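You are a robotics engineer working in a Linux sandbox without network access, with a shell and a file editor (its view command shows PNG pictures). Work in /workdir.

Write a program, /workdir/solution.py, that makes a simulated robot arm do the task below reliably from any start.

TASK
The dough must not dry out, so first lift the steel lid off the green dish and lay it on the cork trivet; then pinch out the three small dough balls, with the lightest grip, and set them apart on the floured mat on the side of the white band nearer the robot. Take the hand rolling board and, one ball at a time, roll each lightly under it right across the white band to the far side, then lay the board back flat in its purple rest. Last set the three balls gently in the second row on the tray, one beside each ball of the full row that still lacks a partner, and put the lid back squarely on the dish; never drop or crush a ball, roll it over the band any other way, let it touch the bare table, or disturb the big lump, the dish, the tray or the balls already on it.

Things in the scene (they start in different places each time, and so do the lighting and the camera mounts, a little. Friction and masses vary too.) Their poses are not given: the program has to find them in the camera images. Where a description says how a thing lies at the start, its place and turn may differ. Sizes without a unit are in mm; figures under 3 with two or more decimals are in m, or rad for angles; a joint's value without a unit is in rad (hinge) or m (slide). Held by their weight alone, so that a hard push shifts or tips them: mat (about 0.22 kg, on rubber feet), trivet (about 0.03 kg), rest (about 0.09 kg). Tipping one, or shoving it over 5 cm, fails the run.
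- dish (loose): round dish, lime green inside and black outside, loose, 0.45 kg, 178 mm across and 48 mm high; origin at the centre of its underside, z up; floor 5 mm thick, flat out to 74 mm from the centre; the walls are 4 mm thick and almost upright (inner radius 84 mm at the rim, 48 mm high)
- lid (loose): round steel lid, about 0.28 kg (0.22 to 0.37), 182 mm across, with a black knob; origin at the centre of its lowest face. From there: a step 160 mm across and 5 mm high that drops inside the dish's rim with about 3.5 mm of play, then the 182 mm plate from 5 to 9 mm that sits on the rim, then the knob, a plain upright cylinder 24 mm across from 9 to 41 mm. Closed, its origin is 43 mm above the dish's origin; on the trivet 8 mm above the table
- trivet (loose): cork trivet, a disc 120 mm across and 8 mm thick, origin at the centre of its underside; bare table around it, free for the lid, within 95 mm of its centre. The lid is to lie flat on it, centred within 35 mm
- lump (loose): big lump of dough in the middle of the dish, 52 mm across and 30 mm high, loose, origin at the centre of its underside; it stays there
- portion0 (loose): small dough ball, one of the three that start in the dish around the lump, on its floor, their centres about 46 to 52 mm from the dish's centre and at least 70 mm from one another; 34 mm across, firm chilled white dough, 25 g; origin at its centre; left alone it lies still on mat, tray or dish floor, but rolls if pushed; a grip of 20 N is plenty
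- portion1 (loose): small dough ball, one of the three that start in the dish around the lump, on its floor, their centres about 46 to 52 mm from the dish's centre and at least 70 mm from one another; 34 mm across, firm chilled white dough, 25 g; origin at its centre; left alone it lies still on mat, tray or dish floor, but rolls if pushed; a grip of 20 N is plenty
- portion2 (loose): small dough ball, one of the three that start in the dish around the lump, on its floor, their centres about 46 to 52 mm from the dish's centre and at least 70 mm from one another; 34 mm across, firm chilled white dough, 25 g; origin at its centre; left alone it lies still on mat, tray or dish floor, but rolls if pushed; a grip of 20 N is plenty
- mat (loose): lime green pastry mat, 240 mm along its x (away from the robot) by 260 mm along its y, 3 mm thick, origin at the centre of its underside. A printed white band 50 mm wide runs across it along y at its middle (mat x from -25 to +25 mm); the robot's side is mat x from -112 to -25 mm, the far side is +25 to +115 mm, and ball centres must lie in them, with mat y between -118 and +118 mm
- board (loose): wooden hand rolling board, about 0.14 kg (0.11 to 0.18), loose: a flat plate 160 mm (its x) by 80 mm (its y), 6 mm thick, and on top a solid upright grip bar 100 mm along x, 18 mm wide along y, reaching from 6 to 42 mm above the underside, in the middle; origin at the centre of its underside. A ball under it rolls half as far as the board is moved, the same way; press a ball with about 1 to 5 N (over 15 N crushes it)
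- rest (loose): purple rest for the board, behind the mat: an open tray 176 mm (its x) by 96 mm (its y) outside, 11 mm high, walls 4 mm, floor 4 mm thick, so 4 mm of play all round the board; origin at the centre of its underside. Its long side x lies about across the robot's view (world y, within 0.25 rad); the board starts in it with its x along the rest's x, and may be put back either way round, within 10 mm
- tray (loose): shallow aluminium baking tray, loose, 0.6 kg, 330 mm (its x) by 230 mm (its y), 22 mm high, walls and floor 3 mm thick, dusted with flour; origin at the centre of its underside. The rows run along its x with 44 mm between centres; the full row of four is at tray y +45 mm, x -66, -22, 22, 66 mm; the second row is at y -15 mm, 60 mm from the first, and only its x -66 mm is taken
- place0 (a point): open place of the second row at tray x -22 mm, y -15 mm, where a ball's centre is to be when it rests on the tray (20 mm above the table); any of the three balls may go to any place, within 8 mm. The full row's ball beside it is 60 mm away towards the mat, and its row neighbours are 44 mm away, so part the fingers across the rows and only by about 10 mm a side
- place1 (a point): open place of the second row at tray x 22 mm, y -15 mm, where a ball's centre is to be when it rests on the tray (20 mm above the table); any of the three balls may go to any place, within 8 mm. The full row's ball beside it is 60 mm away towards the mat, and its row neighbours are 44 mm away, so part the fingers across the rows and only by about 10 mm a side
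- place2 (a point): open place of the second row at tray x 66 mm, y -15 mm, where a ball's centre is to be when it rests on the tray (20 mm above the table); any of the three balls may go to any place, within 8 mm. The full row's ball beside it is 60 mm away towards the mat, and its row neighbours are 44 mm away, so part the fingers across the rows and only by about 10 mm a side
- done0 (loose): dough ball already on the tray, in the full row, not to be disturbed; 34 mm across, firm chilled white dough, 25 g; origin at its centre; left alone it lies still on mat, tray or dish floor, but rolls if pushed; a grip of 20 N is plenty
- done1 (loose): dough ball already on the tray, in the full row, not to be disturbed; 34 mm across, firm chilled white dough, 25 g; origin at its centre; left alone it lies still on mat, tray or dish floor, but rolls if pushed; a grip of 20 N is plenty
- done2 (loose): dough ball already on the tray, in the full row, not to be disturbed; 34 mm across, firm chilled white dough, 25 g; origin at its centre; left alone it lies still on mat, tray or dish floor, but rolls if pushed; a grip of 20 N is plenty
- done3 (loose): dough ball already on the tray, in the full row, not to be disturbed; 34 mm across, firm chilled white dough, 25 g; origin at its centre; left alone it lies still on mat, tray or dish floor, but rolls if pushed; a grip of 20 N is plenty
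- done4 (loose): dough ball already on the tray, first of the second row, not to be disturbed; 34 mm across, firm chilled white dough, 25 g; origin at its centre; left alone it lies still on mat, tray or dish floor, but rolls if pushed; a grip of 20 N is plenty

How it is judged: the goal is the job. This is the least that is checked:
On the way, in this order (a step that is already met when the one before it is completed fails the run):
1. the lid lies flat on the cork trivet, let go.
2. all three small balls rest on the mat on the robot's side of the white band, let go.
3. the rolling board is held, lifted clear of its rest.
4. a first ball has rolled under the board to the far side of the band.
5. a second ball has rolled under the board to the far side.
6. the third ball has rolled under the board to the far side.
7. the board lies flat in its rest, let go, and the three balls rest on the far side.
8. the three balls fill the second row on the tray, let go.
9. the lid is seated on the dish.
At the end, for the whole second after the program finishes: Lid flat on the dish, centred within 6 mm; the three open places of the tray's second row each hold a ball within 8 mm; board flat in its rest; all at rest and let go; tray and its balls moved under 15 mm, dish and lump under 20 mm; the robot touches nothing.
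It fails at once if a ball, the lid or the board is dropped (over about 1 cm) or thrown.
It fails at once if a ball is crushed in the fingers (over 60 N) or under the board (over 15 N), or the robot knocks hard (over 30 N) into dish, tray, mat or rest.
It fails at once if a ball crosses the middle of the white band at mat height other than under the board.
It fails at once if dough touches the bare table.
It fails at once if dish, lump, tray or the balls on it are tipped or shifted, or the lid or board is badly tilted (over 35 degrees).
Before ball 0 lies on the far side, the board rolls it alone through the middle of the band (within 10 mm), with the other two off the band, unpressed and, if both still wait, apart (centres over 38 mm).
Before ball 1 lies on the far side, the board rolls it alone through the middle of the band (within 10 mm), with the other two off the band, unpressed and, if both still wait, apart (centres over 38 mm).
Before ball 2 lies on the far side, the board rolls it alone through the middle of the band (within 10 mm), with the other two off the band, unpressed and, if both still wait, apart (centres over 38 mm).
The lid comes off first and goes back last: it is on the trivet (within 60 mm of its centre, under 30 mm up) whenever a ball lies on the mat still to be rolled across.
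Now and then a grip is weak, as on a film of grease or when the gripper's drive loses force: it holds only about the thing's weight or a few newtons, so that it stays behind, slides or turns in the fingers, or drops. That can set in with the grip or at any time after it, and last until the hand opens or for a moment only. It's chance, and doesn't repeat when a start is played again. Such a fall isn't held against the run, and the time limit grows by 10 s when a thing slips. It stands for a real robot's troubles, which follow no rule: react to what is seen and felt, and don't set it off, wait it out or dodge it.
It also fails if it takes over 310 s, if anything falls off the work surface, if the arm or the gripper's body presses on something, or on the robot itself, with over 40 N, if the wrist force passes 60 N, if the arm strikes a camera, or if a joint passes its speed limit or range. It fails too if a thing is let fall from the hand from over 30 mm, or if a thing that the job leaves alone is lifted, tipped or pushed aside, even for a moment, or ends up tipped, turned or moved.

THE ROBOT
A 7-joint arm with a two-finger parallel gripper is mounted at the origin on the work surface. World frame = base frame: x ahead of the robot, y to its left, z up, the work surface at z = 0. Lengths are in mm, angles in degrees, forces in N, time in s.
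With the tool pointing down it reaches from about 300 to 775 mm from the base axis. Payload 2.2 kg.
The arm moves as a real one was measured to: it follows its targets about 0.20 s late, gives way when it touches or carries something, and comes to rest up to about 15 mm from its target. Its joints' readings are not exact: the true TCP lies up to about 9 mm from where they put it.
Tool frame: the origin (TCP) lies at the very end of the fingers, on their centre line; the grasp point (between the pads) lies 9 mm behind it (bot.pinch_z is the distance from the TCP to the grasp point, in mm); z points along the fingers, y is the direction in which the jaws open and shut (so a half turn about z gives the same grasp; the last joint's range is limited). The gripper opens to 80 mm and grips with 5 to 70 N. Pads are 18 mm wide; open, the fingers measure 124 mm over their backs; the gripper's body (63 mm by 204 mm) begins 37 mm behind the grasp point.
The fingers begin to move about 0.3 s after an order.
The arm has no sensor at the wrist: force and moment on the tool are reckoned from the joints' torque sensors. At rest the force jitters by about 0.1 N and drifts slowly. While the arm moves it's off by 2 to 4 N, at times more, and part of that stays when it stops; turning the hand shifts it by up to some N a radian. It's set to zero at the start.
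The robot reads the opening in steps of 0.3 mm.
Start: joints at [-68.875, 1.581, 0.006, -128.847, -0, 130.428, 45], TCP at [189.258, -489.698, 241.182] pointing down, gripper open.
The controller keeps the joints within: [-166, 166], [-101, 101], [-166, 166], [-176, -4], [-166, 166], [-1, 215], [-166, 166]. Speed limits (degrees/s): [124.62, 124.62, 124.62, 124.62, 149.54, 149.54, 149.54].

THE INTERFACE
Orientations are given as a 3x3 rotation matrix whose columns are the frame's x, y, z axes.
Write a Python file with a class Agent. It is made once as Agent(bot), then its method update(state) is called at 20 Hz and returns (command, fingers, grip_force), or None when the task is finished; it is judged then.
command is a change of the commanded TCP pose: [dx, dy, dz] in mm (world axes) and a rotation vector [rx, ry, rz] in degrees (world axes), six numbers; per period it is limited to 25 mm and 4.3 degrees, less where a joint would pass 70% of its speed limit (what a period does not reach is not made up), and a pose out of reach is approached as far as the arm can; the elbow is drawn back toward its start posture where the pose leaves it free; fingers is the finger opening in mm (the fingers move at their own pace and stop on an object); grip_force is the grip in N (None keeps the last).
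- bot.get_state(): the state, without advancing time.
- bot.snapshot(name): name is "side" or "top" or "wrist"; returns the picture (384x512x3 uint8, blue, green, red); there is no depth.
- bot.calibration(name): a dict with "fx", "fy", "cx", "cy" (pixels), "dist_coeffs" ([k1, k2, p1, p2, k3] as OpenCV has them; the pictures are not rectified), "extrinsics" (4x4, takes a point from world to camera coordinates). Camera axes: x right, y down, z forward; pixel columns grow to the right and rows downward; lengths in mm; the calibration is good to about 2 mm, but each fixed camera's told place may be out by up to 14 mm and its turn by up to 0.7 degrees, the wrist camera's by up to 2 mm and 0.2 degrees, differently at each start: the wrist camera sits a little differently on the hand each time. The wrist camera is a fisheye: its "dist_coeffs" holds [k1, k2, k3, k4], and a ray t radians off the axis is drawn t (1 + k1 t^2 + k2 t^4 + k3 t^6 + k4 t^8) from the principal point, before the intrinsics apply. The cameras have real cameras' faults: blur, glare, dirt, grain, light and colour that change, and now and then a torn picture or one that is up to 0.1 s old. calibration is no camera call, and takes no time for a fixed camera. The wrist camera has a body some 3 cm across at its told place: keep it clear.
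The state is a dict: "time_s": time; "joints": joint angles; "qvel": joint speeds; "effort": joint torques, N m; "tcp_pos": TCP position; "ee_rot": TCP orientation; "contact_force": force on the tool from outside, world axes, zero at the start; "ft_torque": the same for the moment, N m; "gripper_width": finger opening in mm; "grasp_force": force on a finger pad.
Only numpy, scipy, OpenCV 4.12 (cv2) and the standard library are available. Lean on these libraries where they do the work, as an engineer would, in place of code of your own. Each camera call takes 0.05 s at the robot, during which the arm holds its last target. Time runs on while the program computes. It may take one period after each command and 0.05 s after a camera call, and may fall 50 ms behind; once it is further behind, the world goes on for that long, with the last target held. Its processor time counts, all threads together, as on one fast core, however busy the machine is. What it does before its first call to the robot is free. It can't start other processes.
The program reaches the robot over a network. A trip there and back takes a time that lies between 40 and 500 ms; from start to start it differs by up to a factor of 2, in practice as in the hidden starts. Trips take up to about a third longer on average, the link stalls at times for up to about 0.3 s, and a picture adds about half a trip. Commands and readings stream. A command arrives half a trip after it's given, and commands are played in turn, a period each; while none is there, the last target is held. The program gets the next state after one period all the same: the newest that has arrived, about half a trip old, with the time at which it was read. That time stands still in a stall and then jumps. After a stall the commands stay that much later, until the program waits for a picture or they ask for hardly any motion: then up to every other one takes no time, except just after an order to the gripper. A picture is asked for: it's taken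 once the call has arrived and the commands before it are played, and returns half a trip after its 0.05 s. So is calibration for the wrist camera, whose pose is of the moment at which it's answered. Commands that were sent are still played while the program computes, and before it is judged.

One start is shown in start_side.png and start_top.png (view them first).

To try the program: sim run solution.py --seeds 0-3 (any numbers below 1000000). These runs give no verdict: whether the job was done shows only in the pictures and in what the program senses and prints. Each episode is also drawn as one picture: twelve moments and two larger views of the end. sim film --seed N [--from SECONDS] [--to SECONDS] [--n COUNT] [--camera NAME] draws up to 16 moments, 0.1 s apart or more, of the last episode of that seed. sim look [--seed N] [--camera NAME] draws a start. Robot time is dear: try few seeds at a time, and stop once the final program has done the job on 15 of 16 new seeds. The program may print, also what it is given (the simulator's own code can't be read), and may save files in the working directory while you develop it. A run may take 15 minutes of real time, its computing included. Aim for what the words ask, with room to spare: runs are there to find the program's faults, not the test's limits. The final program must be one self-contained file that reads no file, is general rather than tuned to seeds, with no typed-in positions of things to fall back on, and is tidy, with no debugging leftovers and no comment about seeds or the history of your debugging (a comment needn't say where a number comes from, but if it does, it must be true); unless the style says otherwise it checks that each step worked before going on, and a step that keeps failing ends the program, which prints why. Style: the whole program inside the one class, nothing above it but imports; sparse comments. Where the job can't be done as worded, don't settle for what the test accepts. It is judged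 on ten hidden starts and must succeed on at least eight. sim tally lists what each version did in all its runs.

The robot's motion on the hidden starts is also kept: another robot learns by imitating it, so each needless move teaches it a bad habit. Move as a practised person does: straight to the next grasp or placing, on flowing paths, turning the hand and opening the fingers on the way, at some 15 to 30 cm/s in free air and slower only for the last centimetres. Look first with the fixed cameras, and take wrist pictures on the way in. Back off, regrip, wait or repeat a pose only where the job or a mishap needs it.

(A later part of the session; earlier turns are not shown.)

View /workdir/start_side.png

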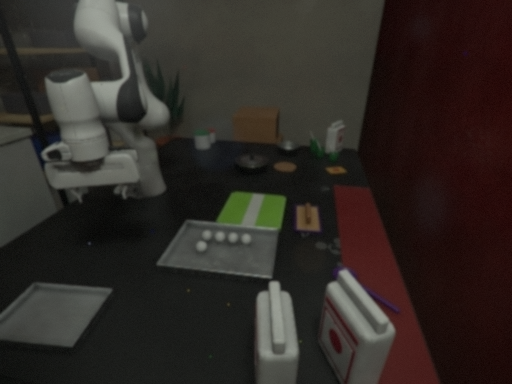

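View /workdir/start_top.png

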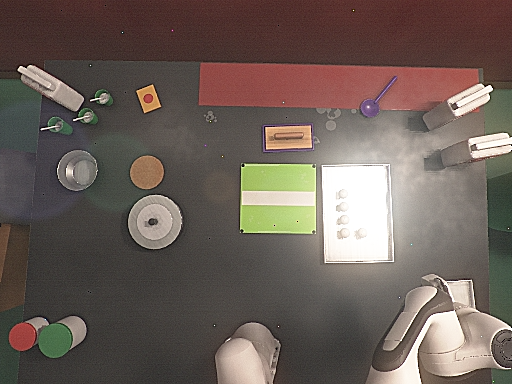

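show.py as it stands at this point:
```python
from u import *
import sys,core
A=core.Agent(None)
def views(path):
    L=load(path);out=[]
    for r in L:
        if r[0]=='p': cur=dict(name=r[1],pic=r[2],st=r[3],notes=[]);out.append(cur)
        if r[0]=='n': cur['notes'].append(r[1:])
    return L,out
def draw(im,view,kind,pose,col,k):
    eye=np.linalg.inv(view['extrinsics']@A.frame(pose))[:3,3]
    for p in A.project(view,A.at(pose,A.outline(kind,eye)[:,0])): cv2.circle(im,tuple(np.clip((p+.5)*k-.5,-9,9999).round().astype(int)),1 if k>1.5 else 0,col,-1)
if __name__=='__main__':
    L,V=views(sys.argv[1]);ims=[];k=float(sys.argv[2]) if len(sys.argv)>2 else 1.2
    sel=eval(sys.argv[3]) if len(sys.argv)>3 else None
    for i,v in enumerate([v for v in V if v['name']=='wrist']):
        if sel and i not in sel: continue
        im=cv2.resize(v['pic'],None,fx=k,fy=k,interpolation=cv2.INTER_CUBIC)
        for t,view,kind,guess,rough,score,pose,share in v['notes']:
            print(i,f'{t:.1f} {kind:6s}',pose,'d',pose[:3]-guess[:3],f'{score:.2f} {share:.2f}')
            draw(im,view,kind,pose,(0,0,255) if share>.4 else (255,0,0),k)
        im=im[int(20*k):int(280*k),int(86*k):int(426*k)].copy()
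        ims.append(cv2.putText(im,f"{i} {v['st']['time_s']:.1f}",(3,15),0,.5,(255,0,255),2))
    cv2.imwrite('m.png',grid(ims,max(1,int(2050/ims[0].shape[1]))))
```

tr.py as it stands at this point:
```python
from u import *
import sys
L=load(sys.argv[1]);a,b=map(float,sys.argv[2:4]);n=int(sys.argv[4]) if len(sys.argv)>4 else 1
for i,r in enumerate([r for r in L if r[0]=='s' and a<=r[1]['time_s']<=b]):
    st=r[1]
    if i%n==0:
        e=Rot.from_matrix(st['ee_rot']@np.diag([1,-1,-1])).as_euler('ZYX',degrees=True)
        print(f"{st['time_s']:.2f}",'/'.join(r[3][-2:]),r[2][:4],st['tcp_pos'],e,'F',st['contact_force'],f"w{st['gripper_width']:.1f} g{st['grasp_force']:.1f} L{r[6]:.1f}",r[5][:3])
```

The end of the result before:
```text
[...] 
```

```bash
cd /workdir && python3 show.py d/r19342030.pkl 2 "[0,1,7,8,9,10,11,12,13,14]"; python3 tr.py d/r19342030.pkl 36.2 39.5 3; python3 tr.py d/r19342030.pkl 58 74 4
```

View /workdir/m.png

```text
0 4.3 lid    [406.4 249.9  45.1  11.2   0.    0. ] d [15.4 12.9  2.1] 0.82 0.91
0 4.3 trivet [591.  393.8   2.2   0.    0.    0. ] d [-0.5  8.9  0.1] 1.26 1.00
1 5.6 lid    [405.4 248.8  46.3  11.2  -1.1  -0.2] d [-1.1 -1.1  1.2] 0.00 0.88
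7 39.9 board  [410.6 -65.6  64.5   1.7   1.5  -0. ] d [3.4 0.2 1. ] 0.00 1.00
7 39.9 ball   [454.1  78.1  24.6   0.    0.    0. ] d [-1.5 -0.1  0. ] 0.95 0.94
7 39.9 ball   [455.6   6.5  24.6   0.    0.    0. ] d [-1.9  0.3  0. ] 0.97 1.00
8 46.1 board  [409.6   3.3  62.4   1.2   2.3   0.1] d [ 3.   0.4 -2. ] 0.00 1.00
8 46.1 ball   [456.5  78.3  24.6   0.    0.    0. ] d [1.  0.1 0. ] 0.96 0.96
8 46.1 ball   [567.2 -58.3  24.6   0.    0.    0. ] d [5.2 4.7 0. ] 0.95 1.00
9 52.2 board  [407.7  76.5  62.4   1.6   0.7  -0. ] d [ 2.9  0.7 -2.1] 0.00 1.00
9 52.2 ball   [568.1 -58.8  24.6   0.    0.    0. ] d [6.1 4.1 0. ] 0.92 1.00
9 52.2 ball   [562.5  13.   24.6   0.    0.    0. ] d [3.2 4.  0. ] 0.95 1.00
10 58.5 board  [713.7  20.8  45.2  98.8   1.3  -0. ] d [-0.9  2.8 -2.3] 0.00 1.00
10 58.5 ball   [560.3  75.1  24.6   0.    0.    0. ] d [ 2.4 -5.9  0. ] 0.62 0.83
10 58.5 ball   [557.9 -73.9  24.6   0.    0.    0. ] d [ -4.  -10.9   0. ] 0.52 0.60
10 58.5 ball   [559.1   3.6  24.6   0.    0.    0. ] d [-0.1 -5.4  0. ] 0.48 0.81
11 65.2 board  [717.2  11.6  10.4  99.2   0.    0. ] d [ 1.7 -6.2  2.5] 0.95 0.94
11 65.2 rest   [718.5  11.8   3.9  99.7   0.    0. ] d [ 3. -6.  0.] 0.32 0.00
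12 67.9 board  [715.8  19.7  44.9  99.8   1.    0. ] d [-0.7  2.3 -1.9] 0.00 1.00
12 67.9 ball   [559.7  75.7  24.6   0.    0.    0. ] d [ 1.8 -5.3  0. ] 0.62 0.97
12 67.9 ball   [562.2 -67.4  24.6   0.    0.    0. ] d [ 0.3 -4.5  0. ] 0.44 1.00
12 67.9 ball   [558.7   3.9  24.6   0.    0.    0. ] d [-0.6 -5.1  0. ] 0.57 0.75
13 74.6 ball   [562.6 -62.7  24.6   0.    0.    0. ] d [0.6 0.3 0. ] 0.77 0.83
13 74.6 ball   [558.5  76.1  24.6   0.    0.    0. ] d [ 0.6 -4.9  0. ] 0.73 0.81
13 74.6 ball   [554.9   8.4  24.6   0.    0.    0. ] d [-4.4 -0.6  0. ] 0.85 0.85
14 75.9 ball   [562.6 -61.2  24.6   0.    0.    0. ] d [0.  1.4 0. ] 0.93 0.96
36.23 pick_up/close [714.7  16.4  21.9 100. ] [713.8  14.9  25.7] [99.7 -0.1 -0.1] F [0.4 4.4 0.6] w44.0 g0.0 L0.0 [-0.1  0.   2.6]
36.38 pick_up/close [714.7  16.4  21.9 100. ] [713.7  14.5  21.9] [99.8 -0.1 -0. ] F [0.  4.5 0.6] w44.0 g0.0 L0.0 [0.1 0.4 2.6]
36.53 pick_up/close [714.7  16.4  21.9 100. ] [714.   14.4  22. ] [99.8 -0.  -0.1] F [0.1 4.6 0.8] w44.0 g0.0 L0.0 [0.2 0.9 2.6]
36.68 pick_up/close [714.7  16.4  21.9 100. ] [714.4  14.6  22.3] [99.9  0.1 -0.1] F [0.2 4.5 0.5] w37.0 g0.0 L0.0 [0.2 1.2 2.6]
36.83 pick_up/close [714.7  16.4  21.9 100. ] [714.4  15.1  22.3] [100.    0.2  -0.1] F [0.1 4.8 0.4] w22.5 g0.0 L0.0 [0.2 1.4 2.5]
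36.98 roll_balls/pick_up [714.7  16.4  22.  100. ] [714.6  15.3  22.4] [100.    0.3  -0.1] F [-0.3  4.5  0.3] w17.6 g59.9 L1.4 [0.2 1.5 2.5]
37.13 roll_balls/pick_up [714.7  16.4  30.7 100. ] [714.6  15.3  22.4] [100.1   0.4  -0.1] F [-0.3  4.5  0. ] w17.6 g59.9 L1.4 [0.2 1.7 2.4]
37.28 travel/wait [714.2  16.3  54.   99.8] [715.   15.4  23.6] [100.1   0.4  -0.1] F [-0.4  4.9 -2.6] w17.6 g59.9 L1.4 [0.2 1.8 2.3]
37.43 observe/finish [708.6  14.8  73.5  98. ] [715.5  15.6  35.1] [100.    0.2  -0. ] F [ 0.6  3.7 -3.8] w17.6 g59.9 L1.4 [0.  1.9 2.3]
37.58 observe/finish [692.4  10.4  77.6  92.8] [713.5  16.4  57. ] [99.2 -0.3  0.1] F [ 1.3  4.4 -2.3] w17.6 g59.9 L1.4 [0.  1.9 2.4]
37.69 observe/finish [665.5   3.1  77.6  84.2] [707.7  14.8  69.8] [97.3 -0.3  0.1] F [ 1.7  3.7 -0.5] w17.6 g59.9 L1.4 [0.2 1.9 2.5]
37.88 observe/finish [632.9  -5.8  77.6  73.8] [684.7  10.   77.5] [91.1 -0.   0.6] F [ 0.2  3.2 -1.1] w17.6 g59.9 L1.4 [0.2 1.9 2.5]
38.03 observe/finish [599.8 -14.8  77.6  63.2] [671.5   8.2  79.3] [88.5  0.1  0.8] F [ 1.9  4.1 -2.2] w17.6 g59.9 L1.4 [0.2 1.7 2.4]
38.18 observe/finish [566.6 -23.9  77.6  52.5] [653.2   2.9  78.5] [81.5  0.3  0.7] F [ 1.2  4.6 -1.1] w17.6 g59.9 L1.4 [0.3 1.6 2.3]
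38.33 observe/finish [533.4 -32.9  77.6  41.9] [625.6  -5.8  77.7] [71.8  0.4  0.4] F [ 1.1  3.7 -1.4] w17.6 g59.9 L1.4 [0.2 1.3 2.3]
38.48 observe/finish [500.3 -41.9  77.6  31.3] [593.8 -15.8  77.8] [61.4  0.6  0.2] F [ 2.5  3.1 -0.7] w17.6 g59.9 L1.4 [0.2 1.3 2.3]
38.63 observe/finish [467.2 -50.9  77.6  20.7] [560.5 -26.   78.3] [50.7  0.6 -0. ] F [ 2.3  4.1 -2.3] w17.6 g59.9 L1.4 [0.2 1.3 2.3]
38.78 observe/finish [437.6 -59.   77.6  11.2] [527.1 -35.8  78.8] [40.   0.6 -0.3] F [ 2.1  3.5 -1.9] w17.6 g59.9 L1.4 [0.2 1.4 2.3]
38.93 observe/finish [417.6 -64.4  77.6   4.8] [493.8 -45.3  79. ] [29.4  0.5 -0.5] F [ 2.4  2.1 -1.4] w17.6 g59.9 L1.4 [0.2 1.4 2.2]
39.08 observe/finish [408.9 -66.8  77.6   2. ] [461.4 -54.2  79.2] [19.   0.4 -0.6] F [ 2.1  2.1 -1.3] w17.6 g59.9 L1.4 [0.2 1.5 2.2]
39.23 observe/finish [407.5 -67.2  77.6   1.6] [434.1 -60.8  79.4] [10.2  0.1 -0.4] F [ 0.8  1.6 -1.7] w17.6 g59.9 L1.4 [0.2 1.6 2. ]
39.38 carry_board/observe [407.5 -67.2  77.6   1.6] [416.7 -63.2  79.4] [ 4.7 -0.1 -0.3] F [ 2.   1.5 -1.9] w17.6 g59.9 L1.4 [0.2 1.4 1.7]
58.02 observe/finish [714.6  18.3  63.3  98.9] [702.8  26.4  77.5] [87.2 -0.3 -0. ] F [-0.7  4.7 -1. ] w17.6 g60.0 L1.4 [ 0.2 -0.1  2.7]
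58.22 carry_board/observe [715.5  17.8  61.9  99.7] [712.8  19.2  67.6] [96.3 -0.3 -0.1] F [ 0.5  3.6 -0.8] w17.6 g60.0 L1.4 [ 0.2 -0.   2.7]
58.53 seat/touch_down [715.5  17.8  61.6  99.7] [714.8  17.2  61.8] [99.3 -0.4 -0. ] F [ 0.6  3.5 -0.2] w17.6 g60.0 L1.4 [0.2 0.  2.7]
58.73 seat/touch_down [715.9  17.8  44.3  99.8] [715.3  15.7  61.9] [99.4 -0.2 -0. ] F [ 0.8  3.8 -0. ] w17.6 g60.0 L1.4 [0.2 0.6 2.7]
58.93 seat/touch_down [715.9  17.8  29.5  99.8] [715.5  15.4  52. ] [99.6  0.5  0.1] F [1.3 3.1 0.1] w17.6 g60.0 L1.4 [0.2 1.4 2.8]
59.13 seat/touch_down [715.9  17.8  25.8  99.8] [715.9  16.6  33.6] [99.8  0.8 -0.1] F [-0.4  3.9 -1.5] w17.6 g60.0 L1.4 [0.2 1.5 2.7]
59.33 return_board/seat [715.9  17.8  25.7  99.8] [715.6  17.5  26.7] [99.5  0.6 -0. ] F [-0.   3.9  0.9] w17.6 g60.0 L-1.6 [0.3 1.5 2.7]
59.53 return_board/seat [716.8  18.6  25.7  99.8] [716.   17.3  26.6] [99.7  0.1 -0.1] F [ 0.6  4.1 -1. ] w17.6 g60.0 L-1.6 [0.3 1.5 2.7]
59.73 return_board/seat [716.4  20.2  25.7  99.8] [715.6  17.2  25.6] [99.7 -0.1 -0. ] F [0.3 3.4 1.3] w17.6 g60.0 L-1.6 [0.3 1.6 2.7]
59.93 return_board/seat [714.3  21.1  25.7  99.8] [715.6  19.   25.2] [99.4 -0.1  0. ] F [0.4 2.9 3.3] w17.6 g60.0 L-1.6 [0.3 1.6 2.7]
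60.13 return_board/seat [711.5  19.8  25.7  99.8] [715.4  20.8  25.5] [99.3 -0.  -0. ] F [0.7 3.1 1.7] w17.6 g60.0 L-1.6 [0.4 1.6 2.7]
60.33 return_board/seat [710.1  16.3  25.7  99.8] [714.1  21.4  25.4] [99.1 -0.  -0.2] F [1.9 3.8 1.7] w17.6 g60.0 L-1.6 [0.4 1.6 2.7]
60.53 return_board/seat [711.7  12.   25.7  99.8] [712.7  19.7  25.1] [99.5 -0.2 -0.3] F [1.8 5.2 2.2] w17.6 g60.0 L-1.6 [0.4 1.6 2.7]
60.73 return_board/seat [716.3   9.5  25.7  99.8] [713.   15.9  25.3] [99.8 -0.3 -0.3] F [0.7 6.1 1.3] w17.6 g60.0 L-1.6 [0.1 1.7 2.7]
60.93 return_board/seat [721.9  11.1  25.7  99.8] [715.1  11.4  25.4] [99.8 -0.3 -0.1] F [-0.5  5.7  0.5] w17.6 g60.0 L-1.6 [-0.1  1.5  2.7]
61.13 return_board/seat [724.8  16.4  25.7  99.8] [719.7  10.1  25.4] [99.7 -0.3 -0. ] F [-0.6  4.5  1.1] w17.6 g60.0 L-1.6 [-0.1  1.4  2.7]
61.33 return_board/seat [723.7  22.3  25.7  99.8] [723.1  13.6  25.6] [99.7 -0.2 -0. ] F [-0.3  3.9  1.5] w17.6 g60.0 L-1.6 [-0.   1.4  2.7]
61.53 return_board/seat [719.2  26.2  25.7  99.8] [723.4  20.   25.5] [99.9 -0.1 -0. ] F [0.2 3.3 2.9] w17.6 g60.0 L-1.6 [0.1 1.4 2.7]
61.73 return_board/seat [713.2  26.4  25.7  99.8] [721.4  25.1  25.5] [100.   -0.   -0.1] F [1.  3.4 2.9] w17.6 g60.0 L-1.6 [0.1 1.4 2.7]
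61.93 return_board/seat [708.4  22.8  25.7  99.8] [716.6  27.5  25.5] [100.1  -0.   -0.2] F [1.8 4.4 2.4] w17.6 g60.0 L-1.6 [0.1 1.4 2.7]
62.13 return_board/seat [706.9  17.   25.7  99.8] [711.9  25.9  25.5] [99.9 -0.  -0.2] F [1.3 4.9 2.7] w17.6 g60.0 L-1.6 [0.1 1.4 2.7]
62.33 return_board/seat [709.5  11.5  25.7  99.8] [709.5  22.1  25.5] [100.    0.   -0.2] F [-0.2  5.9  2.8] w17.6 g60.0 L-1.6 [0.  1.4 2.7]
62.53 return_board/seat [714.9   8.9  25.7  99.8] [710.   16.2  25.7] [99.9 -0.  -0.2] F [-0.   5.8  1.8] w17.6 g60.0 L-1.6 [-0.3  1.4  2.7]
62.73 return_board/seat [720.7  10.2  25.7  99.8] [713.1  11.5  25.8] [99.9 -0.  -0. ] F [-0.9  5.   1.8] w17.6 g60.0 L-1.6 [-0.4  1.2  2.7]
62.93 seat/touch_down [720.3  11.   25.7  99.8] [718.2  10.4  25.8] [99.8 -0.1  0. ] F [-0.9  4.3  1.6] w17.6 g60.0 L1.4 [-0.4  0.9  2.7]
63.13 seat/touch_down [715.7  10.6  23.6  99.8] [719.5  10.4  25.9] [99.7 -0.1  0. ] F [0.1 4.2 0.6] w17.6 g60.0 L1.4 [-0.3  0.9  2.7]
63.33 seat/touch_down [715.6  10.5  20.9  99.8] [717.9  10.5  25.9] [99.7 -0.1 -0.2] F [0.3 4.2 0.6] w17.6 g60.0 L1.4 [-0.3  0.9  2.6]
63.53 seat/touch_down [715.6  10.5  18.1  99.8] [717.9  10.4  25.7] [99.7 -0.1 -0.3] F [-0.   4.4  1. ] w17.6 g60.0 L1.4 [-0.4  1.   2.6]
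63.73 return_board/release [715.6  10.5  24.4  99.8] [717.9  10.3  25.3] [99.6 -0.1 -0.3] F [-0.2  4.2  2.8] w17.6 g60.0 L0.0 [-1.   1.   2.2]
63.93 return_board/release [715.6  10.5  24.4  99.8] [717.2  10.3  25.4] [99.6 -0.1 -0.2] F [1.2 3.6 2.7] w17.6 g60.0 L0.0 [-1.2  1.   2.2]
64.13 return_board/release [715.6  10.5  24.4  99.8] [716.    9.9  24.7] [99.6 -0.1 -0. ] F [ 0.5  4.4 -0.1] w24.6 g0.0 L0.0 [-1.2  1.   2.2]
64.33 travel/wait [715.6  10.5  25.7  99.8] [714.5   9.3  23.2] [99.6  0.   0.2] F [ 0.6  4.3 -0. ] w40.9 g0.0 L0.0 [-1.   1.3  2.5]
64.53 travel/wait [715.6  10.6  47.9  99.8] [714.7   9.5  23.8] [99.6  0.1  0.2] F [ 0.4  4.2 -0.8] w42.0 g0.0 L0.0 [-0.7  1.5  2.7]
64.73 observe/finish [715.5  15.9  75.8  99.8] [715.9  10.   38.1] [99.6  0.1  0. ] F [ 0.7  4.6 -0.5] w42.0 g0.0 L0.0 [-0.8  1.6  2.7]
64.93 sight/observe [715.5  17.8  79.9  99.7] [715.7  14.9  67.2] [99.7 -0.1  0.1] F [-0.9  5.1  0.1] w42.0 g0.0 L0.0 [-0.8  1.5  2.7]
65.13 roll_balls/pick_up [715.5  17.7  79.9  99.7] [715.6  19.7  80.2] [100.   -0.1   0.1] F [-0.6  5.3 -0. ] w44.0 g0.0 L0.0 [-0.8  1.1  2.7]
65.44 roll_balls/pick_up [716.7  13.2  72.   99.4] [714.7  18.9  79.7] [99.9 -0.1  0.2] F [-0.5  5.3 -0.6] w44.0 g0.0 L0.0 [-0.7  0.6  2.7]
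65.64 roll_balls/pick_up [717.2  11.6  47.3  99.2] [715.   15.2  76.5] [99.4 -0.1  0.2] F [-1.3  5.5  1.7] w44.0 g0.0 L0.0 [-0.4  0.7  2.7]
65.84 roll_balls/pick_up [717.2  11.6  28.8  99.2] [716.2  12.3  56.8] [99.1 -0.   0. ] F [-0.3  5.2  1. ] w44.0 g0.0 L0.0 [-0.2  0.6  2.7]
66.04 roll_balls/pick_up [717.2  11.6  24.4  99.2] [716.5  11.4  34. ] [99.1  0.  -0.1] F [-0.3  5.   0.2] w44.0 g0.0 L0.0 [-0.1  0.6  2.7]
66.24 pick_up/close [717.2  11.6  24.4  99.2] [716.3  11.2  25. ] [99.1 -0.  -0. ] F [-0.7  5.6  1. ] w44.0 g0.0 L0.0 [0.  0.7 2.7]
66.44 pick_up/close [717.2  11.6  24.4  99.2] [716.7  11.2  24.7] [99.1  0.  -0.1] F [-0.6  5.1  1.1] w44.0 g0.0 L0.0 [0.1 0.7 2.7]
66.64 pick_up/close [717.2  11.6  24.4  99.2] [717.   11.2  25. ] [99.1  0.  -0.1] F [-0.5  5.2  1. ] w32.4 g0.0 L0.0 [0.1 0.7 2.6]
66.84 pick_up/close [717.2  11.6  24.4  99.2] [717.1  11.2  25.1] [99.1  0.  -0.1] F [-0.9  5.5  1.6] w17.6 g59.9 L0.0 [0.1 0.7 2.5]
67.04 roll_balls/pick_up [717.2  11.6  34.8  99.2] [717.1  11.2  25.1] [99.1  0.  -0.1] F [-0.8  5.3  0.7] w17.6 g59.9 L1.4 [0.1 0.8 2.4]
67.24 observe/finish [716.7  13.2  63.   99.4] [717.6  11.2  28.9] [99.1  0.  -0.1] F [-0.3  4.8 -2.7] w17.6 g59.9 L1.4 [0.1 0.8 2.3]
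67.44 observe/finish [715.5  17.7  62.1  99.7] [717.8  11.2  52.5] [99.1  0.   0.1] F [-0.3  4.5 -0.9] w17.6 g59.9 L1.4 [0.  0.9 2.3]
67.64 carry_board/observe [715.5  17.8  61.9  99.7] [717.6  15.2  62.5] [99.4  0.1 -0.1] F [ 0.2  4.1 -1.4] w17.6 g59.9 L1.4 [-0.1  0.7  2.4]
67.96 seat/touch_down [715.6  17.8  60.1  99.7] [715.8  17.9  60.5] [99.6  0.   0.1] F [ 0.1  3.5 -0.8] w17.6 g59.9 L1.4 [-0.3  0.8  2.7]
68.16 seat/touch_down [715.8  17.8  38.4  99.5] [715.7  17.9  60.1] [99.6  0.   0.1] F [ 0.1  3.6 -0.2] w17.6 g59.9 L1.4 [-0.3  0.8  3.2]
68.36 seat/touch_down [715.8  17.8  28.6  99.5] [715.5  18.   47.5] [99.6  0.   0. ] F [-0.1  4.1  0.4] w17.6 g59.9 L1.4 [-0.3  0.8  3.2]
68.56 seat/touch_down [715.8  17.8  25.2  99.5] [715.   18.1  32.1] [99.6  0.  -0. ] F [ 0.3  4.4 -1.3] w17.6 g59.9 L1.4 [-0.2  0.8  3.2]
68.76 return_board/seat [716.1  17.9  30.7  99.5] [716.4  18.1  31.8] [99.6  0.  -0.2] F [0.3 4.8 0.7] w17.6 g59.9 L-1.6 [-0.3  0.8  3.2]
68.96 return_board/seat [716.8  19.   30.7  99.5] [716.1  18.1  31.8] [99.6  0.  -0.1] F [0.6 4.7 1.2] w17.6 g59.9 L-1.6 [-0.3  0.8  3.2]
69.16 return_board/seat [715.9  20.5  30.7  99.5] [715.8  18.2  31.7] [99.6 -0.   0. ] F [1.1 4.5 1.3] w17.6 g59.9 L-1.6 [-0.3  0.8  3.2]
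69.36 return_board/seat [713.5  21.   30.7  99.5] [715.7  18.6  31.6] [99.7 -0.   0. ] F [1.  3.8 2.5] w17.6 g59.9 L-1.6 [-0.3  0.8  3.2]
69.56 return_board/seat [710.9  19.1  30.7  99.5] [714.7  19.4  31.6] [99.7 -0.   0. ] F [1.1 4.4 2.3] w17.6 g59.9 L-1.6 [-0.2  0.9  3.2]
69.76 return_board/seat [710.1  15.2  30.7  99.5] [713.   19.5  31.6] [99.7  0.  -0. ] F [0.9 4.9 2.5] w17.6 g59.9 L-1.6 [-0.2  1.   3.2]
69.96 return_board/seat [712.5  11.1  30.7  99.5] [711.8  18.5  31.6] [99.7  0.  -0. ] F [-0.3  6.   3. ] w17.6 g59.9 L-1.6 [-0.3  1.   3.2]
70.16 return_board/seat [717.7   9.3  30.7  99.5] [712.1  15.   31.7] [99.7  0.   0. ] F [-0.6  5.3  1.8] w17.6 g59.9 L-1.6 [-0.5  1.   3.2]
70.36 return_board/seat [722.9  12.2  30.7  99.5] [714.9  11.3  31.4] [99.7 -0.   0.2] F [-0.8  4.7 -0.8] w17.6 g59.9 L-1.6 [-0.5  0.9  3.2]
70.56 seat/touch_down [721.9  12.8  30.3  99.5] [718.5  11.   26.5] [99.7 -0.   0.3] F [-1.   4.1 -1.1] w17.6 g59.9 L1.4 [-0.5  0.6  4.1]
70.76 seat/touch_down [716.9  10.8  26.8  99.5] [719.6  11.5  26. ] [99.7 -0.   0.3] F [-0.9  3.9 -2.1] w17.6 g59.9 L1.4 [-0.3  0.3  5.8]
70.96 seat/touch_down [716.8  10.8  23.9  99.5] [718.   11.5  28.6] [99.7  0.  -0. ] F [-1.7  4.3 -2.7] w17.6 g59.9 L1.4 [0.1 0.6 5.7]
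71.16 seat/touch_down [716.8  10.8  21.1  99.5] [718.6  11.2  28.6] [99.7  0.  -0.1] F [-1.1  4.2 -2.5] w17.6 g59.9 L1.4 [0.1 0.6 5.6]
71.36 seat/touch_down [716.8  10.8  18.3  99.5] [718.2  11.   26.2] [99.7  0.1 -0.1] F [-0.6  4.7 -1.3] w17.6 g59.9 L1.4 [-0.4  0.6  5.4]
71.56 return_board/release [716.8  10.8  24.1  99.5] [718.3  10.9  25. ] [99.7  0.1 -0.2] F [-1.6  5.   1.2] w17.6 g59.9 L0.0 [-0.6  0.6  5.4]
71.76 return_board/release [716.8  10.8  24.1  99.5] [717.4  10.9  25.1] [99.7  0.  -0.1] F [-0.6  4.3 -0.3] w17.6 g59.9 L0.0 [-0.6  0.6  5.4]
71.96 return_board/release [716.8  10.8  24.1  99.5] [717.1  10.9  25. ] [99.7  0.  -0. ] F [-0.6  4.4  0.5] w29.3 g0.0 L0.0 [-0.6  0.6  5.4]
72.16 travel/wait [716.8  10.8  28.8  99.5] [717.1  10.9  25.3] [99.7  0.  -0.1] F [-0.7  4.4  0.3] w41.7 g0.0 L0.0 [-0.6  0.6  5. ]
72.36 travel/wait [716.6  10.7  58.9  99.3] [717.4  10.9  27.7] [99.7  0.1 -0.1] F [-0.7  4.4 -1.5] w42.0 g0.0 L0.0 [-0.7  0.6  4.5]
72.56 observe/finish [710.1   7.6  76.4  94.9] [717.3  10.7  49.1] [99.6  0.1 -0. ] F [ 0.1  4.3 -2.1] w42.0 g0.0 L0.0 [-0.8  0.6  4.4]
72.76 observe/finish [693.2  -0.4  76.6  83.1] [712.1   8.3  73.5] [96.  -0.1 -0. ] F [0.7 4.6 1.2] w42.2 g0.0 L0.0 [-0.8  0.6  4.5]
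72.96 observe/finish [672.7 -10.2  76.6  68.8] [696.9   1.6  78.2] [85.9 -0.1  0.3] F [1.2 5.2 0.2] w51.5 g0.0 L0.0 [-0.5  0.7  4.2]
73.16 observe/finish [652.2 -20.   76.6  54.5] [677.7  -7.1  77.4] [72.5  0.1  0.2] F [ 2.1  4.3 -0.6] w52.1 g0.0 L0.0 [-0.5  0.6  4.1]
73.36 observe/finish [631.7 -29.7  76.6  40.2] [657.6 -17.1  76.9] [58.3  0.2  0. ] F [1.3 4.2 0.2] w52.1 g0.0 L0.0 [-0.5  0.6  4.1]
73.56 observe/finish [611.2 -39.5  76.6  25.9] [637.2 -27.6  77.1] [44.   0.2 -0.1] F [2.3 2.9 0.2] w52.1 g0.0 L0.0 [-0.5  0.6  4.1]
73.76 observe/finish [590.7 -49.3  76.6  11.6] [616.6 -37.6  77.3] [29.7  0.2 -0.2] F [2.2 2.5 0.1] w52.1 g0.0 L0.0 [-0.5  0.6  4. ]
73.96 observe/finish [572.1 -58.1  76.6  -1.4] [596.  -47.6  77.3] [15.4  0.1 -0.3] F [ 2.9  1.8 -0.3] w52.1 g0.0 L0.0 [-0.5  0.7  4. ]
```

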